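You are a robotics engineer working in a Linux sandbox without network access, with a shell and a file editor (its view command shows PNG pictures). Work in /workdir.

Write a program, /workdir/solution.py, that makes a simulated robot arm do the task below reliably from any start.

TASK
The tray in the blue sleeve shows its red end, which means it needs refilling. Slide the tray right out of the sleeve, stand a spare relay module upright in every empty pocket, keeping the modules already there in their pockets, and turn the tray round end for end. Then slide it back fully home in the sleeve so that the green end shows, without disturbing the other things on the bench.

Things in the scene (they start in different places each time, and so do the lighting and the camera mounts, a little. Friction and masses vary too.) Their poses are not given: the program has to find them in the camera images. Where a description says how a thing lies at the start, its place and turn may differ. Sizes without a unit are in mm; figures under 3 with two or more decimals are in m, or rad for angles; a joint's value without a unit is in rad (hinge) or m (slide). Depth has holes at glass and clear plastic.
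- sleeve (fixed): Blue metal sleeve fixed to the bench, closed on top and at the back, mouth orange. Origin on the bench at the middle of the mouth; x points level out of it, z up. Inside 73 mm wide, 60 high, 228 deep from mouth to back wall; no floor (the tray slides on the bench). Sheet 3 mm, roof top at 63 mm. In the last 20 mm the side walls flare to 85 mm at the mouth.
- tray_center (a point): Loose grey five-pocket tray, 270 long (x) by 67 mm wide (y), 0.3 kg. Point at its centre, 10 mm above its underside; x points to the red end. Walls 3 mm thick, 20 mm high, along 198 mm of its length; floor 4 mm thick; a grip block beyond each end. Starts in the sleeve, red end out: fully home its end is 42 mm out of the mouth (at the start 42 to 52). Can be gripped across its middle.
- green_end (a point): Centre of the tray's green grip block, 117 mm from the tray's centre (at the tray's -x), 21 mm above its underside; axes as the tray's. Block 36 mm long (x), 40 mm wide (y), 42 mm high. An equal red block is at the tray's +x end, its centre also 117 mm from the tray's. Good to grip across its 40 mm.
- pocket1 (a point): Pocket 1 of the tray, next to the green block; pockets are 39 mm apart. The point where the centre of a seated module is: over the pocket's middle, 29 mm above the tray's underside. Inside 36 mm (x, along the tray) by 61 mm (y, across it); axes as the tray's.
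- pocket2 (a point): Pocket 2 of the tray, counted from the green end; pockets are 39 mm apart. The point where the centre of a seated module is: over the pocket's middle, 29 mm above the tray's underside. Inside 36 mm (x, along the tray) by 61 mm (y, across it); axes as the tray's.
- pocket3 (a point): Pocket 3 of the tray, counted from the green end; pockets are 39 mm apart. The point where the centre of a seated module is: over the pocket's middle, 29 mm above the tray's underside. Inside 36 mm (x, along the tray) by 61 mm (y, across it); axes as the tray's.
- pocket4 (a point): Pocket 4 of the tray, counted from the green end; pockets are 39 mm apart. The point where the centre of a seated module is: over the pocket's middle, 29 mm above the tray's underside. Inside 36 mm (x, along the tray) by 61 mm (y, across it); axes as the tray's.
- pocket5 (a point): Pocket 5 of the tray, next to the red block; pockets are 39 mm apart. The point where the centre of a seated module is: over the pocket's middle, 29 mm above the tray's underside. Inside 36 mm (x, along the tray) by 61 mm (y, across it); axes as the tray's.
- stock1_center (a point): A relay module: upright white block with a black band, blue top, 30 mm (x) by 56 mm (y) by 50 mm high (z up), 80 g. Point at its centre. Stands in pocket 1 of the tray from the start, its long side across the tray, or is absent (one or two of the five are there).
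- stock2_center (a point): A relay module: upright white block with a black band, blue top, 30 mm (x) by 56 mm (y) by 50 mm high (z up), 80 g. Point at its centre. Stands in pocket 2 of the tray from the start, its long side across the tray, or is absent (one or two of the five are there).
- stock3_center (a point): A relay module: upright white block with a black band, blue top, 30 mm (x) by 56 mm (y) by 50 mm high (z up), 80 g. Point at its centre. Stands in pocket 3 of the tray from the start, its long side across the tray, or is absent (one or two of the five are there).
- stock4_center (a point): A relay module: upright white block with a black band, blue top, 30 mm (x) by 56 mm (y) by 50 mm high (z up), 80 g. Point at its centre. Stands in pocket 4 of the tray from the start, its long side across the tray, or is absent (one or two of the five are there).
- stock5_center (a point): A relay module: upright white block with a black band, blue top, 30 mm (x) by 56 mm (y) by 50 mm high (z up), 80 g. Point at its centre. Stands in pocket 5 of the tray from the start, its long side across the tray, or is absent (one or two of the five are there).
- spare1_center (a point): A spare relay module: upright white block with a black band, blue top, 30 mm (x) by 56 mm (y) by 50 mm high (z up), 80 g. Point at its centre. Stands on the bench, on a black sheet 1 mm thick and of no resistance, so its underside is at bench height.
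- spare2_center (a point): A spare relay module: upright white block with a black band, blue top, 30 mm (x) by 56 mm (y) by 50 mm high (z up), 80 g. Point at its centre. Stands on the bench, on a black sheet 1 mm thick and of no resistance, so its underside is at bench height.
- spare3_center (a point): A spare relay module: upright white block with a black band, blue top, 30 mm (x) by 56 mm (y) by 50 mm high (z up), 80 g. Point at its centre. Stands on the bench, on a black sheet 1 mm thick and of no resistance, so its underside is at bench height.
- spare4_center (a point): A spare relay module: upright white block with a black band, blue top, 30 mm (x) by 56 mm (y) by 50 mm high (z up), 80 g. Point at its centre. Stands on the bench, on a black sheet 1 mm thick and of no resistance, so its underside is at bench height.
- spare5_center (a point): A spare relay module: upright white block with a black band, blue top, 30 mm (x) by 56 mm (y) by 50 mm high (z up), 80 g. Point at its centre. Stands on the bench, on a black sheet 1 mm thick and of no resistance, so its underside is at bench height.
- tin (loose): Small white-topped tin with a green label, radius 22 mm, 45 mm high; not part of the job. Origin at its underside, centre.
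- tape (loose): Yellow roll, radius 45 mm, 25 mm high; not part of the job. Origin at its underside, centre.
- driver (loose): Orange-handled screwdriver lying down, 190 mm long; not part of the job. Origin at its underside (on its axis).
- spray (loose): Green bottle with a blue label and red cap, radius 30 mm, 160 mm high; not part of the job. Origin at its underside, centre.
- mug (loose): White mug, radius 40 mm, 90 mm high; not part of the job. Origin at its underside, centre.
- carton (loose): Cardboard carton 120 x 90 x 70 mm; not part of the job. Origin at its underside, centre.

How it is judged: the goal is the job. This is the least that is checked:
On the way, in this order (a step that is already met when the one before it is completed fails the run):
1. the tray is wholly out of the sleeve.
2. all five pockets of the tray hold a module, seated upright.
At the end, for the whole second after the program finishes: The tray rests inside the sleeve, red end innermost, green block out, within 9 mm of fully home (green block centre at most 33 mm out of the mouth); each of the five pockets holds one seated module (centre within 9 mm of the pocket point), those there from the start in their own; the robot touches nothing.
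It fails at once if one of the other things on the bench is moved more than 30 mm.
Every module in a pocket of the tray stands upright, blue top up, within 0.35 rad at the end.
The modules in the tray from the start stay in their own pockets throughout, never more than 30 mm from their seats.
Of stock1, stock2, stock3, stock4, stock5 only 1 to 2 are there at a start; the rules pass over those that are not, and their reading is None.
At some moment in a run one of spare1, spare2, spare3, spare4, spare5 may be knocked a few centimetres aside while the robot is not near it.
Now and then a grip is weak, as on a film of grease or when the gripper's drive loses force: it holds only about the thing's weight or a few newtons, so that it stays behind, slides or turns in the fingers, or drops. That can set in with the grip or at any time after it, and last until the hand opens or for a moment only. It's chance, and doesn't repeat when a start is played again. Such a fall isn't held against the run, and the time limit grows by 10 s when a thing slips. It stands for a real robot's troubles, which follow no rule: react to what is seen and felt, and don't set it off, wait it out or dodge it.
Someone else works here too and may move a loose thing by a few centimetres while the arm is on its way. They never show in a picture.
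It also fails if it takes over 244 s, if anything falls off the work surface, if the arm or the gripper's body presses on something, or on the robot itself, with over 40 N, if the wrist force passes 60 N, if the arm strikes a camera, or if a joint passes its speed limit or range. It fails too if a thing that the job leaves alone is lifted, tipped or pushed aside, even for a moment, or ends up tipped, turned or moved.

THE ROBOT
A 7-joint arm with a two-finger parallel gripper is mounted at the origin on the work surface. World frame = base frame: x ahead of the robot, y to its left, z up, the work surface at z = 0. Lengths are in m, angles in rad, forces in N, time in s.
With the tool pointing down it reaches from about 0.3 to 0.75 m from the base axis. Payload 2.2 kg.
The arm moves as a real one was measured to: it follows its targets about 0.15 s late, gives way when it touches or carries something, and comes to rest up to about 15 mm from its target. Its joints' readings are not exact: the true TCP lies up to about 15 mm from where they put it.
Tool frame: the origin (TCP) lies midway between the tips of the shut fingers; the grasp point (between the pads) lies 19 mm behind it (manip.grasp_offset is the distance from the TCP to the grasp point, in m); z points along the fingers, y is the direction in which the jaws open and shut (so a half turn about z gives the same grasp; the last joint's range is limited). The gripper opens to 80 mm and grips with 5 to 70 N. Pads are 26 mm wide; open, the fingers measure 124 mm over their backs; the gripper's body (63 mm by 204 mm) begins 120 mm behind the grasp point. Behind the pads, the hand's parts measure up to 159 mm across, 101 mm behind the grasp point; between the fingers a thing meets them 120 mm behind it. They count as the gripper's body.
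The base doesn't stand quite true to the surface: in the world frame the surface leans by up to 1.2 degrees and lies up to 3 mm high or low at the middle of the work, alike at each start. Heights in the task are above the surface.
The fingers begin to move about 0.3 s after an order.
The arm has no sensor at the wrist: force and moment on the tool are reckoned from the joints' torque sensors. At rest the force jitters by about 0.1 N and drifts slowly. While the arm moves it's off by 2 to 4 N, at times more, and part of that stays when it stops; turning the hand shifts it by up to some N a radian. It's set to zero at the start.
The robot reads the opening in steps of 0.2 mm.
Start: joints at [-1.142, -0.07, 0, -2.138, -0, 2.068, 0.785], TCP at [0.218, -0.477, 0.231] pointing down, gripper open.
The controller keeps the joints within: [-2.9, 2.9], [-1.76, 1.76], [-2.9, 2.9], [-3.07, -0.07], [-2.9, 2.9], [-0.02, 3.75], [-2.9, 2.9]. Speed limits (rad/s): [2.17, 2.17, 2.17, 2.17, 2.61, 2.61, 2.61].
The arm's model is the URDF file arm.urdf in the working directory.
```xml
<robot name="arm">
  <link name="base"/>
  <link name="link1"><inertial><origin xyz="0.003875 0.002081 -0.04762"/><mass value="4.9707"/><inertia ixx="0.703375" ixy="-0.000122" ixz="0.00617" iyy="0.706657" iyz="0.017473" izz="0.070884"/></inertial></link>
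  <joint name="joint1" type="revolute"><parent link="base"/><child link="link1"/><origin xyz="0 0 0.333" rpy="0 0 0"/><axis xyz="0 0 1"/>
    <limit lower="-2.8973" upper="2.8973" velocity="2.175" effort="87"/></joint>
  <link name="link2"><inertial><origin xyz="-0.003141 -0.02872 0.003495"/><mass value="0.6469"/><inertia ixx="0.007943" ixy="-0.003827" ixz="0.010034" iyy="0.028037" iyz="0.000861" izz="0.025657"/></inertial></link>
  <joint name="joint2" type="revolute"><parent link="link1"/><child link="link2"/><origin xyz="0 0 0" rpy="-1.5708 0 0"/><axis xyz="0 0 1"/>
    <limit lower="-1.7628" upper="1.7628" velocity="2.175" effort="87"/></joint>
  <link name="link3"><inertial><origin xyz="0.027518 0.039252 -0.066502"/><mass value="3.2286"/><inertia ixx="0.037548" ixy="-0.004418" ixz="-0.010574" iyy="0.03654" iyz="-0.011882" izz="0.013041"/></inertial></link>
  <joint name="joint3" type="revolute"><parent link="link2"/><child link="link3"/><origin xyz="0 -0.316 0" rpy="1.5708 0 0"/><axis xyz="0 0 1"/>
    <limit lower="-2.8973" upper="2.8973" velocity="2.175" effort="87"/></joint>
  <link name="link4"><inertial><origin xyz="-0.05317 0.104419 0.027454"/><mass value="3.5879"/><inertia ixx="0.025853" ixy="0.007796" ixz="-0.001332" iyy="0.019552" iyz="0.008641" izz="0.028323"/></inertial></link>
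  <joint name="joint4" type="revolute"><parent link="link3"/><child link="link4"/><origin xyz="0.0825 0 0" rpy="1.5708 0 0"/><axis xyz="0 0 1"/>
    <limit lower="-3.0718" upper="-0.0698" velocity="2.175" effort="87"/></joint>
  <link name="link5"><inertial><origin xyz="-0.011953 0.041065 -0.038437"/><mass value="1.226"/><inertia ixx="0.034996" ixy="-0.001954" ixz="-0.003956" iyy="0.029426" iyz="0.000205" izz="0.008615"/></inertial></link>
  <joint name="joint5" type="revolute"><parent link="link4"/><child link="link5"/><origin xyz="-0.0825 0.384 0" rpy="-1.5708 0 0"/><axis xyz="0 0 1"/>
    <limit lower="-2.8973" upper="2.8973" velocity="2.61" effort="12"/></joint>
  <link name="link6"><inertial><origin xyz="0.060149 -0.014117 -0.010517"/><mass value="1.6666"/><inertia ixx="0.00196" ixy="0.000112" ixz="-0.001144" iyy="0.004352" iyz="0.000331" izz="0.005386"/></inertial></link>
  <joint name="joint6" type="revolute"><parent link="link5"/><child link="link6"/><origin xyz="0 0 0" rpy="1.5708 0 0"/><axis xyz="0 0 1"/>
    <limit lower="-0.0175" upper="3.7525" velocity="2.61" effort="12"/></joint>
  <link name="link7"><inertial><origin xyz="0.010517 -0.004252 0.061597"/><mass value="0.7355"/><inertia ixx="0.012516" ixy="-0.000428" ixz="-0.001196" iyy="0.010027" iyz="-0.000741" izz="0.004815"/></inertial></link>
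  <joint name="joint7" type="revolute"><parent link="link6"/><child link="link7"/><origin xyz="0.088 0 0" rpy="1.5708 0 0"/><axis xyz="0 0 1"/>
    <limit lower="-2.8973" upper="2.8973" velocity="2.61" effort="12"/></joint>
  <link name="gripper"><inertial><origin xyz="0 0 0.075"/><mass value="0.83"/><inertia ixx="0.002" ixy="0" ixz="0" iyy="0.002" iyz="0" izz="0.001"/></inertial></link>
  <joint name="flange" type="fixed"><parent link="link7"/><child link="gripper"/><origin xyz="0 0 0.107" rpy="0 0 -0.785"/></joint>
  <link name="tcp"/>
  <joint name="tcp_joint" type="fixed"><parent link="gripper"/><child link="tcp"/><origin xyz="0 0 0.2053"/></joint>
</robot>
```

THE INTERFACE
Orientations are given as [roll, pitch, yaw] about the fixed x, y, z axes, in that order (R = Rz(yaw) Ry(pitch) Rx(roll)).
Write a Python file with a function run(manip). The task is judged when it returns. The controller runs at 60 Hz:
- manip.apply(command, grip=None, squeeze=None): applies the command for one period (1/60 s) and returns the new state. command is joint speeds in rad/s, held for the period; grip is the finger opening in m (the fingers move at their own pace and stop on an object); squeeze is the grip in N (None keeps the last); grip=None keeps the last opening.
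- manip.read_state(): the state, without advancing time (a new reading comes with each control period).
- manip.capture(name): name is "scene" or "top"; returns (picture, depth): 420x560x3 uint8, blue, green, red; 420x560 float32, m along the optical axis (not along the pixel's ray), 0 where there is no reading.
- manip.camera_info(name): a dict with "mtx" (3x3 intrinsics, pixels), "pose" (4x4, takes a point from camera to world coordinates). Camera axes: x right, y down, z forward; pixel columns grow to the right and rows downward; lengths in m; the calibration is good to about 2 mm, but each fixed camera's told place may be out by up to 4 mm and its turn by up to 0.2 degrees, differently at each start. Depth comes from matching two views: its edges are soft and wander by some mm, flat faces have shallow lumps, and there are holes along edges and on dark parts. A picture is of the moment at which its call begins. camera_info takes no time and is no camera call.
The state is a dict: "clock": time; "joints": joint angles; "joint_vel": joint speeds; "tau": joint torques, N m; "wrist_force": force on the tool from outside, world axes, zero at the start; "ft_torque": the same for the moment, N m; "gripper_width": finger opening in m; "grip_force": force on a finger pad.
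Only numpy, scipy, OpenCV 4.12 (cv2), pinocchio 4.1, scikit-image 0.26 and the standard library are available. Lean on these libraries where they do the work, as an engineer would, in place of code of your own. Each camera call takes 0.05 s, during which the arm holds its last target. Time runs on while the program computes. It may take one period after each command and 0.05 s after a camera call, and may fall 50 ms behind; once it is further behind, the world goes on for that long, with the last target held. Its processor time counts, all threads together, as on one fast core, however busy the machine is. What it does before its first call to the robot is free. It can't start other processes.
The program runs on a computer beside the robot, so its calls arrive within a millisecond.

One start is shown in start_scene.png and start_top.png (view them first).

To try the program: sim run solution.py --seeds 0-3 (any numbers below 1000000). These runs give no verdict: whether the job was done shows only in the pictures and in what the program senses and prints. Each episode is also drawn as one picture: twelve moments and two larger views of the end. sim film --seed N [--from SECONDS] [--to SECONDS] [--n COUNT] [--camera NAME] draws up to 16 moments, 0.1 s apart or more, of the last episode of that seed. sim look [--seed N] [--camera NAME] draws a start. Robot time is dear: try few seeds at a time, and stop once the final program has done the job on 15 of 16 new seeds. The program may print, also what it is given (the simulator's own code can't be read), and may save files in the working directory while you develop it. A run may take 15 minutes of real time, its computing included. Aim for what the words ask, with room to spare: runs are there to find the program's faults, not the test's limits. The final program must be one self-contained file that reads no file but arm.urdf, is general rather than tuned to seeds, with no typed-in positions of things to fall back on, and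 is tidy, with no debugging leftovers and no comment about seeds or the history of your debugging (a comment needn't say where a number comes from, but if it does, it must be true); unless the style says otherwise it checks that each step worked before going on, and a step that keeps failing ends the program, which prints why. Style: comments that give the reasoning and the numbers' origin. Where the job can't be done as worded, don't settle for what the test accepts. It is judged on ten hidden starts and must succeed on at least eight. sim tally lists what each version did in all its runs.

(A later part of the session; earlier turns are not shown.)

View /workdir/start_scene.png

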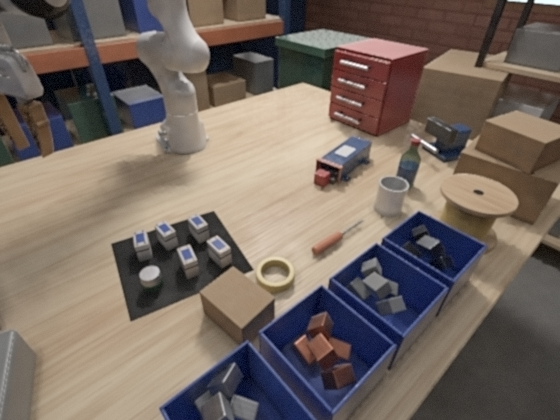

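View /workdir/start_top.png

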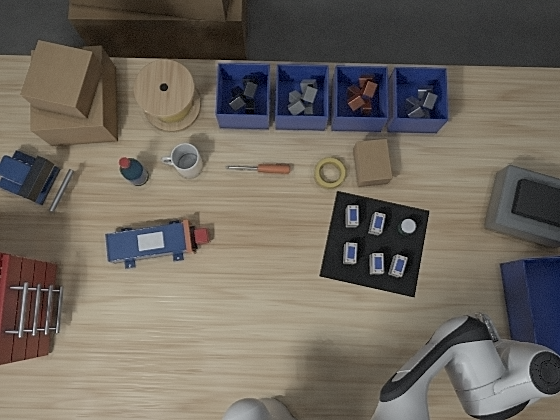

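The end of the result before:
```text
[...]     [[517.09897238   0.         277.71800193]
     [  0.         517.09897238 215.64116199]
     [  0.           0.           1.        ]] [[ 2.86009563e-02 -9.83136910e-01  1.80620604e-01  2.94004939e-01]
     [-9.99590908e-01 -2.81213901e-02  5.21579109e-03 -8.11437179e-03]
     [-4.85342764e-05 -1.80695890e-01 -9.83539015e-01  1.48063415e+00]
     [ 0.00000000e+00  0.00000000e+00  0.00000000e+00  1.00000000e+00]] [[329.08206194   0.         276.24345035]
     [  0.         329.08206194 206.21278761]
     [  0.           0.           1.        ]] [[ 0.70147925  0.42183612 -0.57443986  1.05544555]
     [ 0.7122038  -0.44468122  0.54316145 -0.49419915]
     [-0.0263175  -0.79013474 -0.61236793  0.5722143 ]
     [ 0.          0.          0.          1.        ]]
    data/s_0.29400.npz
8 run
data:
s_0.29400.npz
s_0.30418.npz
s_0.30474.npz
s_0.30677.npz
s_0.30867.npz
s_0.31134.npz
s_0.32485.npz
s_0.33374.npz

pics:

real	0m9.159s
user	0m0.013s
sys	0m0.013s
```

```bash
cd /workdir; i=0; for n in 0.30677 0.30867 0.30474 0.33374 0.32485 0.31134 0.30418 0.29400; do mv data/s_$n.npz data/seed$i.npz; i=$((i+1)); done
cat > v.py <<'E'
import numpy as np, cv2
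ims=[]
for i in range(8):
    d=np.load(f'data/seed{i}.npz'); ims.append(cv2.resize(d['top_rgb'].mean(0)[100:420,40:520].astype('u1'),None,fx=1.5,fy=1.5,interpolation=cv2.INTER_CUBIC))
cv2.imwrite('pics/a.png',np.vstack([np.hstack(ims[i:i+2]) for i in range(0,8,2)]))
d=np.load('data/seed0.npz')
def cloud(d,n,k=None):
    z=d[n+'_d'][0] if k else np.nan_to_num(np.nanmean(np.where(d[n+'_d']>0,d[n+'_d'],np.nan),0));K=d[n+'_K'];T=d[n+'_T']
    v,u=np.mgrid[:420,:560]
    P=np.stack([(u-K[0,2])/K[0,0]*z,(v-K[1,2])/K[1,1]*z,z],-1)@T[:3,:3].T+T[:3,3]
    return P,z
for n,sl in (('top',np.s_[130:320,90:450]),('scene',np.s_[120:330,90:450])):
    o=[d[n+'_rgb'].mean(0).astype('u1')[sl]]
    for k in (1,0):
        P,z=cloud(d,n,k)
        c=cv2.applyColorMap(np.clip((P[...,2]+.02)/.1*255,0,255).astype('u1'),cv2.COLORMAP_TURBO);c[z==0]=0
        o.append(c[sl])
    cv2.imwrite(f'pics/{n}.png',cv2.resize(np.vstack(o),None,fx=3.5,fy=3.5,interpolation=cv2.INTER_NEAREST))
E
python3 v.py
```

View /workdir/pics/a.png

View /workdir/pics/top.png

View /workdir/pics/scene.png

```text
/workdir/v.py:8: RuntimeWarning: Mean of empty slice
  z=d[n+'_d'][0] if k else np.nan_to_num(np.nanmean(np.where(d[n+'_d']>0,d[n+'_d'],np.nan),0));K=d[n+'_K'];T=d[n+'_T']
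```

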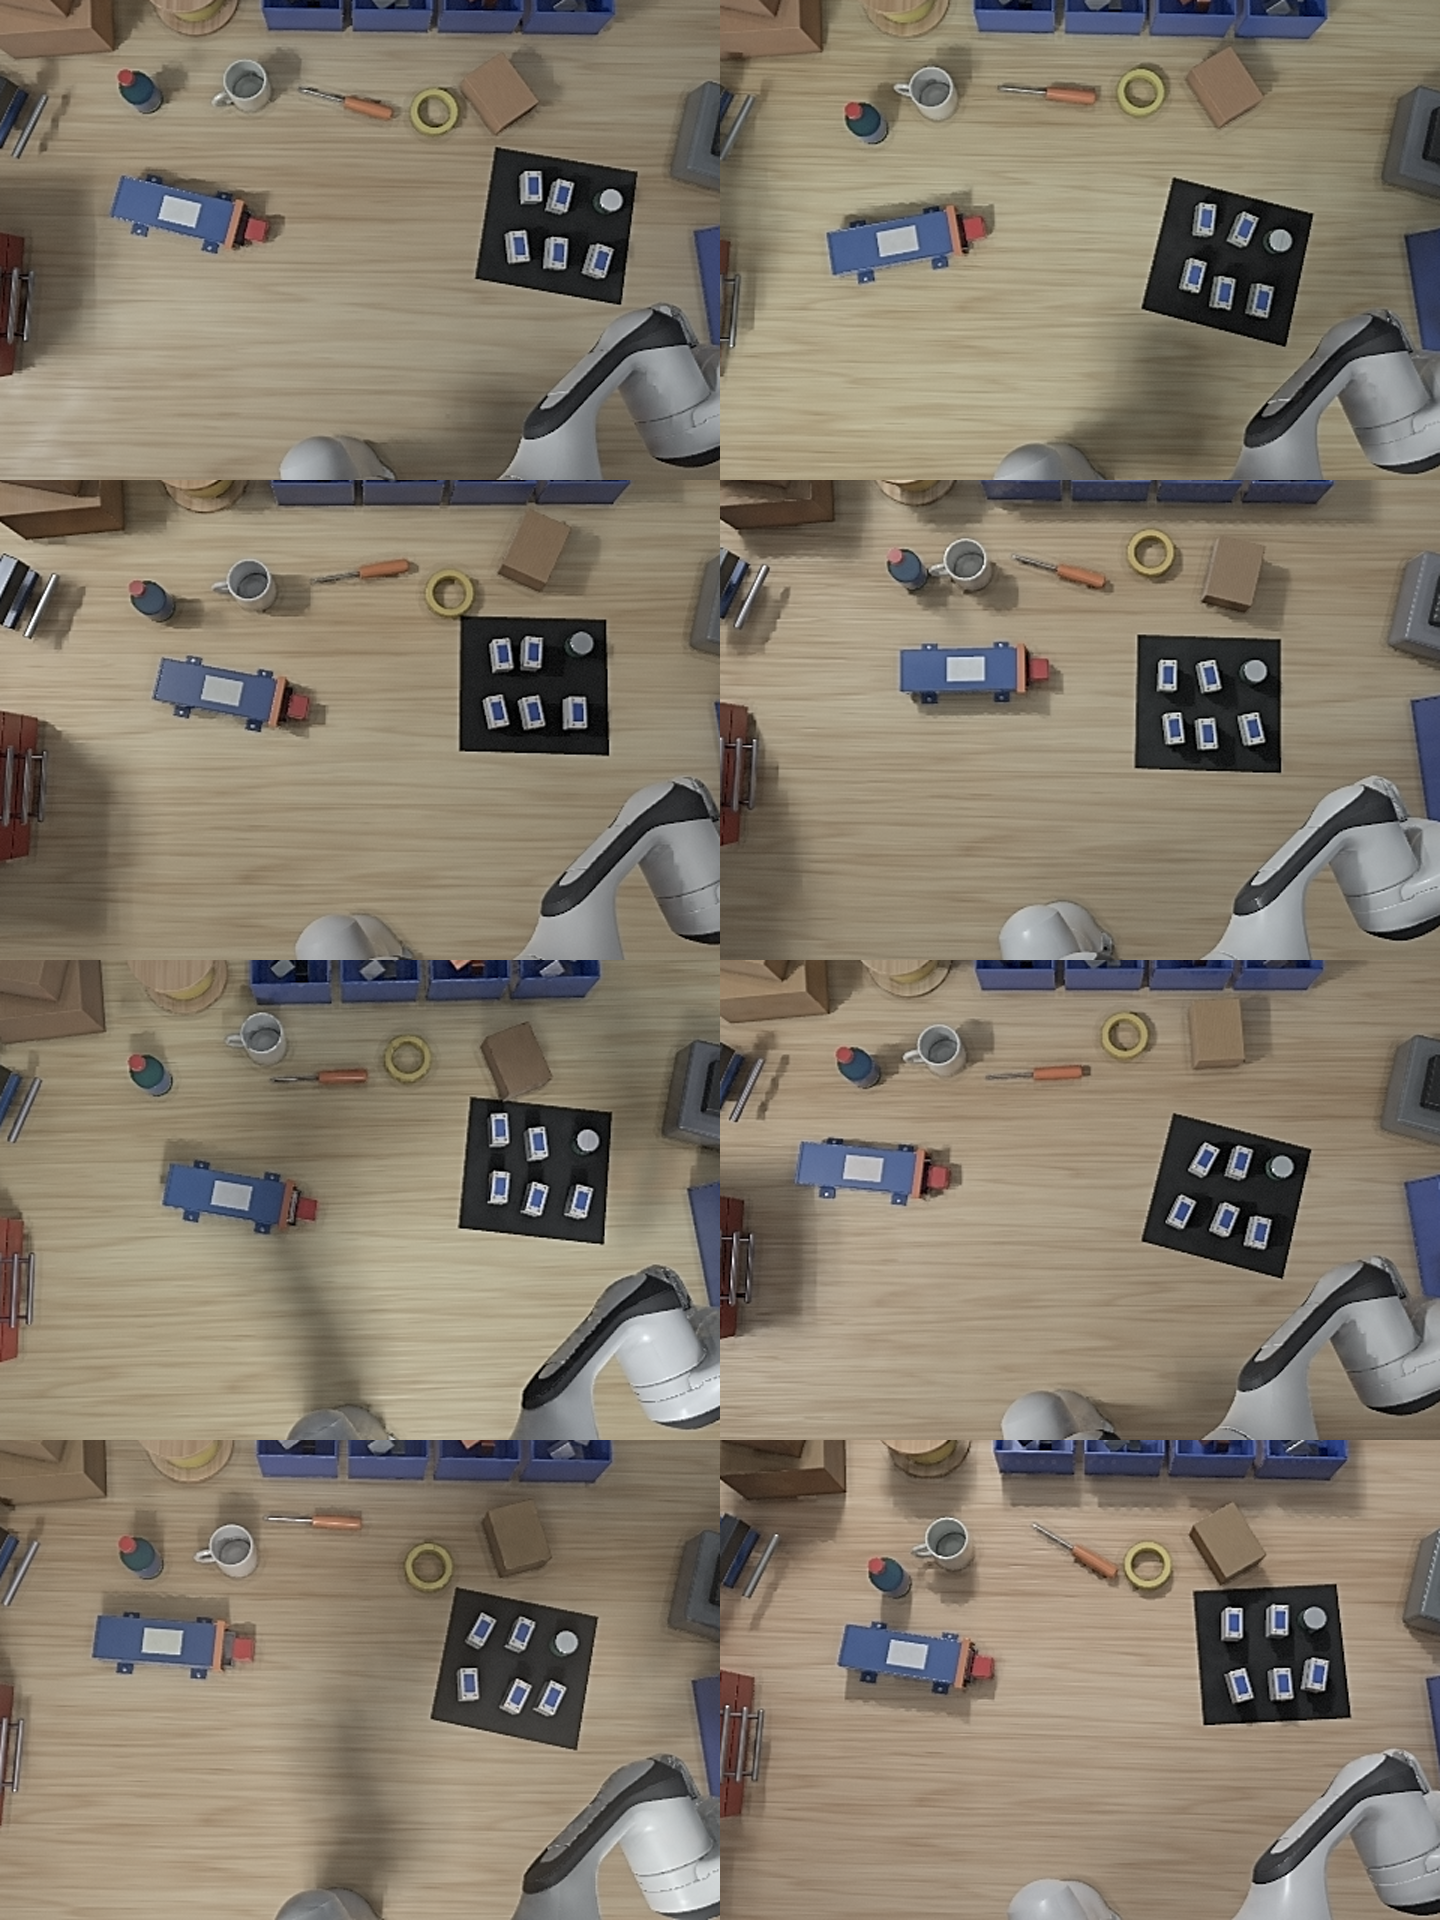

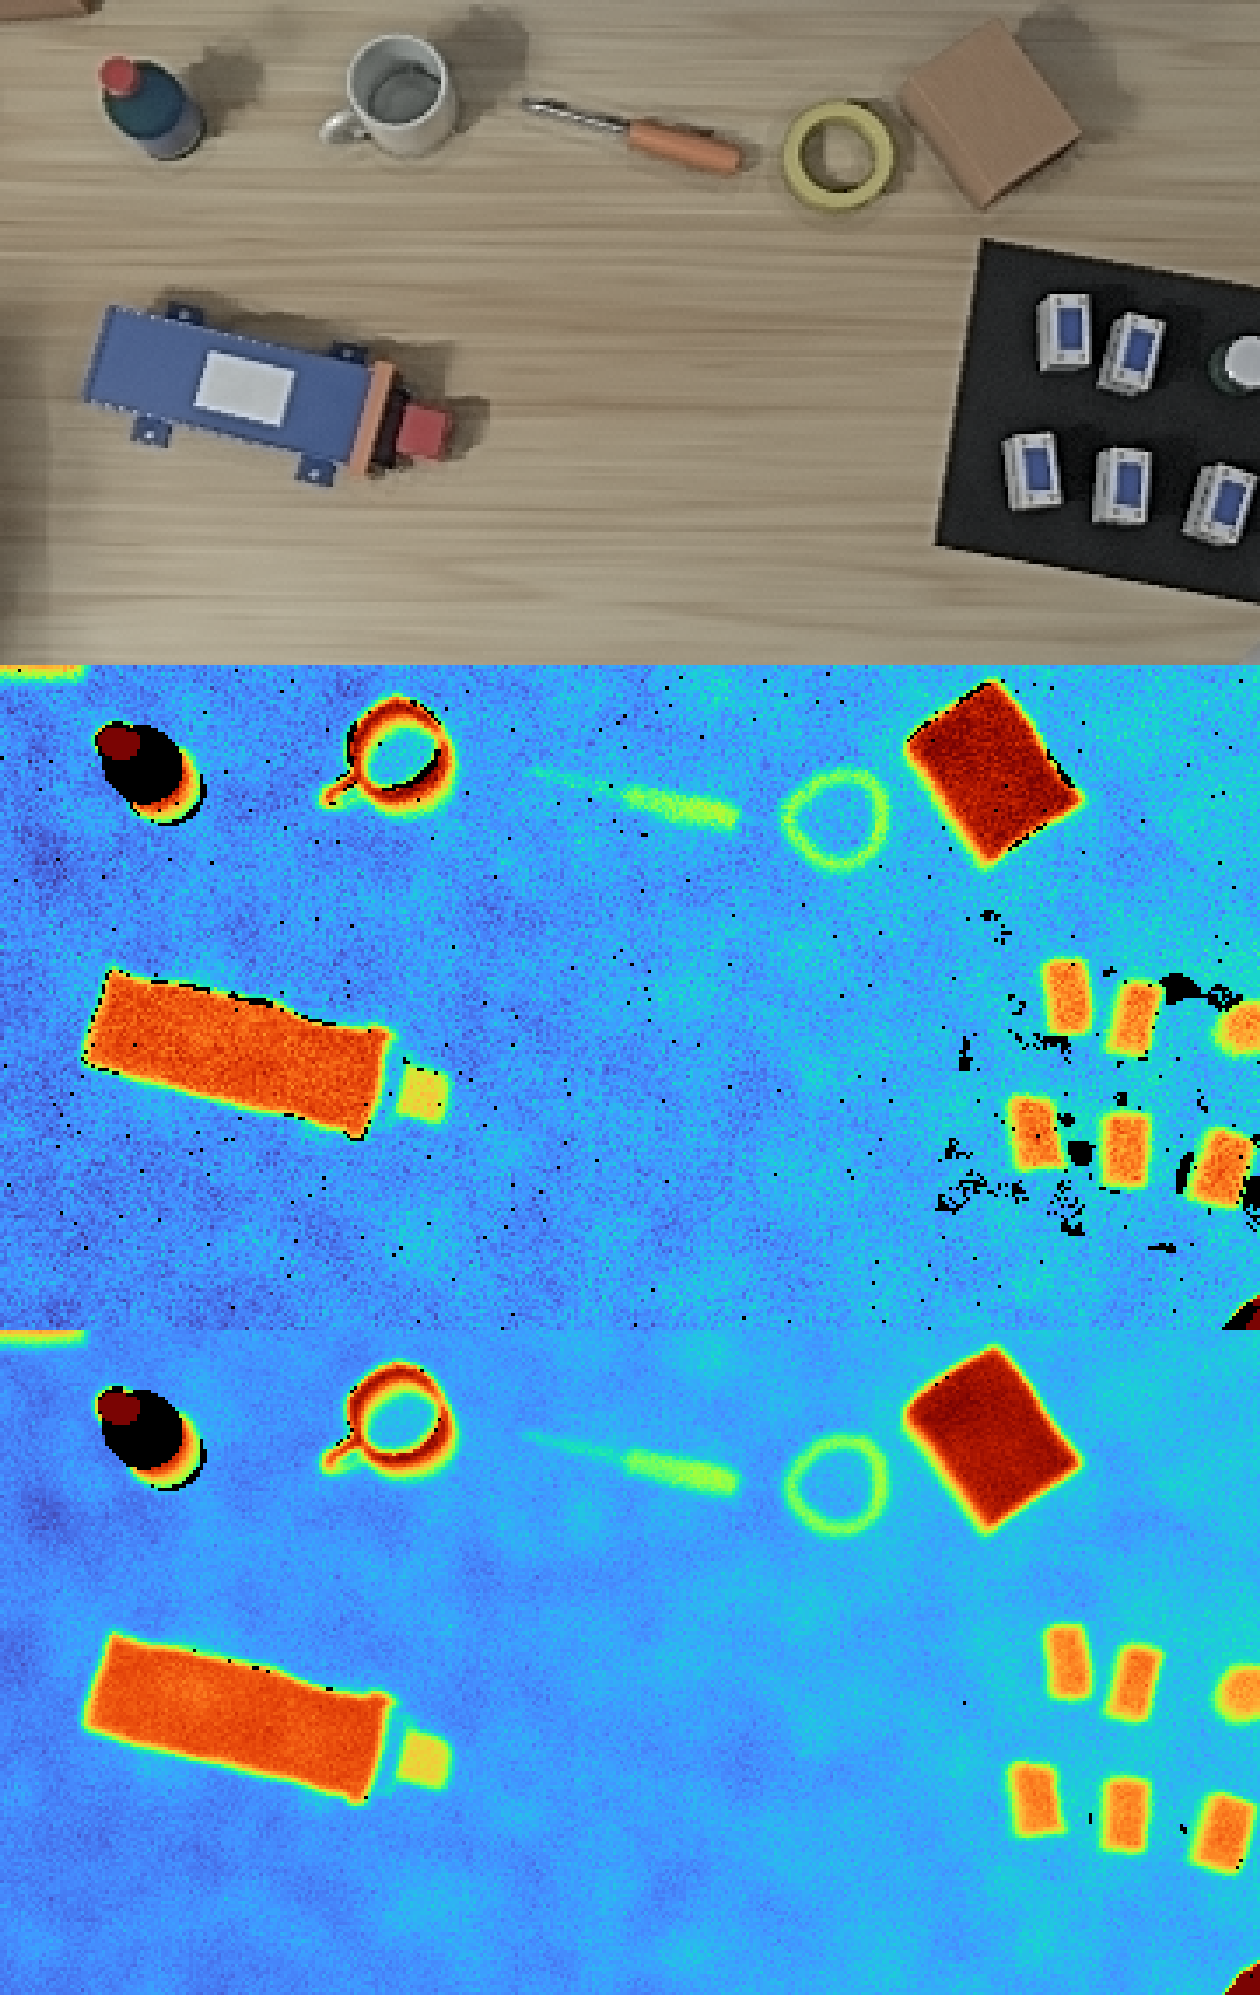

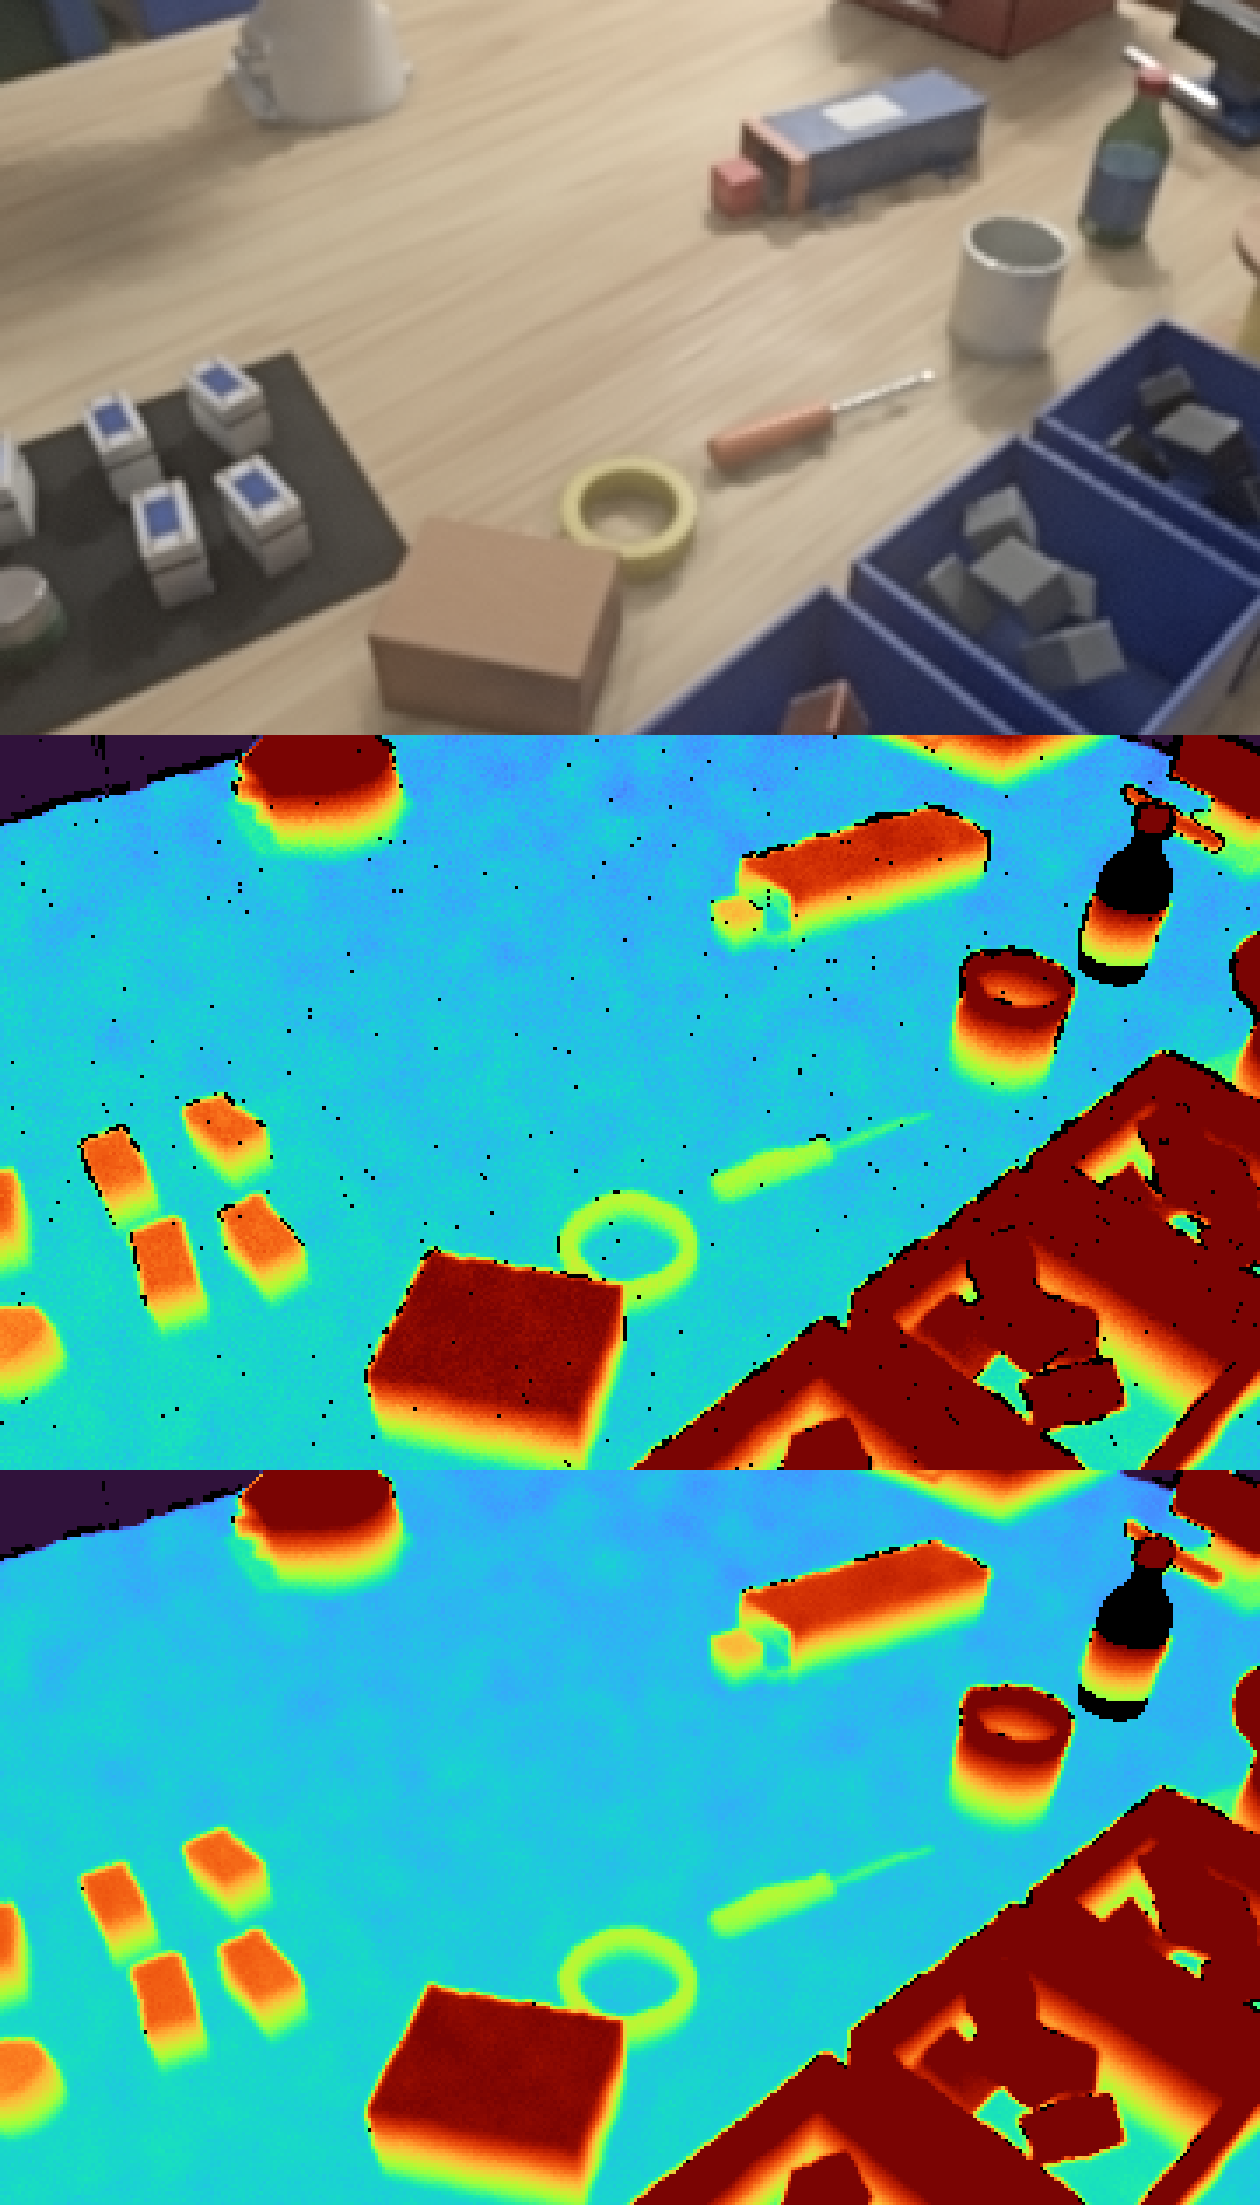

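```bash
cd /workdir; cat > probe.py <<'E'
import numpy as np, pinocchio as pin, pickle
from scipy.spatial.transform import Rotation as Ro
M=pin.buildModelFromUrdf('arm.urdf');D=M.createData();F=M.getFrameId('tcp')
def fk(q):
    pin.framesForwardKinematics(M,D,q);return D.oMf[F].copy()
def ik(q,p,R):
    q=q.copy()
    for _ in range(100):
        T=fk(q);e=np.r_[p-T.translation,pin.log3(R@T.rotation.T),-q[2]]
        J=np.vstack([pin.computeFrameJacobian(M,D,q,F,pin.LOCAL_WORLD_ALIGNED),np.eye(7)[2]])
        dq=np.linalg.solve(J,e);q+=dq*min(1,.2/abs(dq).max())
        if abs(e).max()<1e-6:break
    return q
def run(m):
    qt=m.read_state()['joints'].copy();qt=np.array([-1.142,-0.07,0,-2.138,0,2.068,0.785]);log=[];shots=[]
    def step(q,g):
        nonlocal qt
        s=m.apply((q-qt)*60,grip=g);qt=q;log.append((qt,s))
    def go(p,yaw,T,g=.08):
        q0=qt;q1=ik(qt,np.array(p),Ro.from_euler('xyz',[np.pi,0,yaw]).as_matrix())
        for s in np.linspace(0,1,int(T*60)):step(q0+(q1-q0)*s**3*(10-15*s+6*s*s),g)
        for _ in range(60):step(q1,g)
        d={'q':log[-1][1]['joints'],'w':log[-1][1]['gripper_width']}
        print(p,yaw,np.round((fk(d['q']).translation-p)*1e3,1),np.round((d['q']-q1)*1e3,1),log[-1][1]['wrist_force'].round(1),q1.round(2))
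        for n in ('top','scene'):
            ims=[m.capture(n) for _ in range(3)]
            d[n+'_rgb']=np.array([i[0] for i in ims]); d[n+'_d']=np.array([i[1] for i in ims])
            ci=m.camera_info(n); d[n+'_K']=ci['mtx']; d[n+'_T']=ci['pose']
        shots.append(d)
    h=np.pi/2
    go([.45,-.3,.15],-h,2)
    go([.5,0,.12],-h,2)
    go([.5,0,.05],-h,1)
    go([.5,.02,.05],-h,.6)
    go([.5,0,.05],-h,.6)
    go([.52,0,.05],-h,.6)
    go([.5,0,.05],-h,.6)
    go([.5,0,.05],-h,.3,.056)
    go([.5,.25,.15],-h,2)
    go([.5,0,.12],0,2)
    go([.66,-.22,.25],-.6,2.5)
    go([.66,-.22,.25],-.6-h,2)
    go([.66,-.22,.25],-h,1.5)
    pickle.dump((log,shots),open('data/probe.pkl','wb'))
E
time sim run probe.py --seeds 0; ls pics
cat > v2.py <<'E'
import pickle,numpy as np,cv2
from probe import fk
log,shots=pickle.load(open('data/probe.pkl','rb'))
o=[]
for i in (0,2,7,8,9,10,11,12):
    d=shots[i];T=d['scene_T'];p=fk(d['q']).translation
    pr=lambda p:(lambda c:c[:2]/c[2])(d['scene_K']@(T[:3,:3].T@(p-T[:3,3])))
    c=pr(p+[0,0,.06]);s=5.5*np.linalg.norm(p-T[:3,3])
    A=np.array([[s,0,240-s*c[0]],[0,s,240-s*c[1]]])
    im=cv2.warpAffine(d['scene_rgb'].mean(0).astype('u1'),A,(480,480),flags=cv2.INTER_CUBIC)
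    cv2.circle(im,tuple((A@np.r_[pr(p),1]).astype(int)),3,(0,0,255),-1);o.append(im)
cv2.imwrite('pics/a.png',np.vstack([np.hstack(o[:4]),np.hstack(o[4:]),np.hstack([shots[i]['top_rgb'][0][:,40:520] for i in (0,2,8,10)])]))
E
python3 v2.py; python3 -c "import matplotlib; print(1)"
```

View /workdir/pics/a.png

```text
seed 0: stopped at 34.60 s: the program stopped with an error, or used up its computing time (34.6 s)
  peaks (forces smoothed over 0.04 s; joint_speed as a share of its limit): {'wrist_N': 0.89, 'joint_speed': 0.72}
  printed:
    Traceback (most recent call last):
      File "/workdir/probe.py", line 44, in run
        pickle.dump((log,shots),open('data/probe.pkl','wb'))
        ~~~~~~~~~~~^^^^^^^^^^^^^^^^^^^^^^^^^^^^^^^^^^^^^^^^^
    OSError: [Errno 27] File too large
    [0.45, -0.3, 0.15] -1.5707963267948966 [-5.7  3.8  1.2] [-18.8  -3.9  18.4   3.8   0.  -30.1 -13.4] [ 0.8  0.5 -2.2] [-0.59  0.07  0.   -2.19 -0.    2.26  1.77]
    [0.5, 0, 0.12] -1.5707963267948966 [-2.6 -0.7 -3.9] [-20.2  21.2  18.6  22.7   0.  -32.  -13.7] [ 2.1 -1.2 -1.7] [-0.    0.01  0.   -2.36 -0.    2.37  2.36]
    [0.5, 0, 0.05] -1.5707963267948966 [-6.1 -0.1 -0.8] [-20.2   0.4  18.6   4.8   0.  -28.1 -13.7] [ 3.2  0.5 -0.7] [-0.    0.15  0.   -2.4  -0.    2.54  2.36]
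    [0.5, 0.02, 0.05] -1.5707963267948966 [-6.4 -0.3 -0.8] [-16.6  -0.5  15.4   3.4   0.  -27.2 -12.5] [ 2.  -2.   0.2] [ 0.04  0.15  0.   -2.4  -0.    2.54  2.4 ]
    [0.5, 0, 0.05] -1.5707963267948966 [-6.   0.8 -0.8] [  3.8   0.5  -2.1   4.8   0.  -27.6  17. ] [ 2.1  0.5 -1.4] [-0.    0.15  0.   -2.4  -0.    2.54  2.36]
    [0.52, 0, 0.05] -1.5707963267948966 [-5.7  0.8  0.5] [  3.9 -11.   -2.1 -12.9   0.   -4.4  17. ] [ 0.8 -0.2 -0.5] [-0.    0.19  0.   -2.33 -0.    2.52  2.36]
    [0.5, 0, 0.05] -1.5707963267948966 [-2.   0.8 -4.2] [  3.9  18.7  -2.1  19.9   0.  -26.6  17. ] [ 3.2 -0.6 -2. ] [-0.    0.15  0.   -2.4  -0.    2.54  2.36]
    [0.5, 0, 0.05] -1.5707963267948966 [-2.   0.8 -4.2] [  3.8  18.7  -2.1  19.9   0.  -26.6  17. ] [ 2.8 -0.6 -2.1] [-0.    0.15  0.   -2.4  -0.    2.54  2.36]
    [0.5, 0.25, 0.15] -1.5707963267948966 [ 2.6  1.  -5.3] [-17.4   7.5  16.4  -7.6   0.   25.3 -14. ] [ 2.5 -0.9 -1.3] [ 0.46  0.12  0.   -2.13 -0.    2.24  2.82]
    [0.5, 0, 0.12] 0 [-1.9  0.7 -3.7] [ 16.7  20.8 -15.2  22.3   0.  -29.3  17.6] [-7.1 -3.1 -0.9] [-0.    0.01  0.   -2.36 -0.    2.37  0.79]
    [0.66, -0.22, 0.25] -0.6 [-1.6 -0.2 -1.3] [ 13.4 -21.8 -15.2 -40.2   0.   32.4 -13.6] [-4.5  1.5 -1.7] [-0.32  0.46  0.   -1.36 -0.    1.82  1.06]
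    [0.66, -0.22, 0.25] -2.1707963267948966 [-2.1 -0.1 -1.4] [ 13.4 -21.8 -15.2 -40.2   0.   30.5 -13.6] [ 4.4 -3.3  0.7] [-0.32  0.46  0.   -1.36 -0.    1.82  2.63]
    [0.66, -0.22, 0.25] -1.5707963267948966 [-1.8  0.7 -1.4] [ 13.4 -21.8 -13.9 -40.1   0.   30.5  16.8] [ 2.1  0.1 -1.2] [-0.32  0.46  0.   -1.36 -0.    1.82  2.03]
seed 0 drawn, picture: /workdir/pics/film_9_0.png
1 run
a.png
film_9_0.png
scene.png
top.png

real	0m30.215s
user	0m0.019s
sys	0m0.008s
Traceback (most recent call last):
  File "/workdir/v2.py", line 3, in <module>
    log,shots=pickle.load(open('data/probe.pkl','rb'))
              ~~~~~~~~~~~^^^^^^^^^^^^^^^^^^^^^^^^^^^^^
_pickle.UnpicklingError: pickle data was truncated
Traceback (most recent call last):
  File "<string>", line 1, in <module>
    import matplotlib; print(1)
    ^^^^^^^^^^^^^^^^^
ModuleNotFoundError: No module named 'matplotlib'
```

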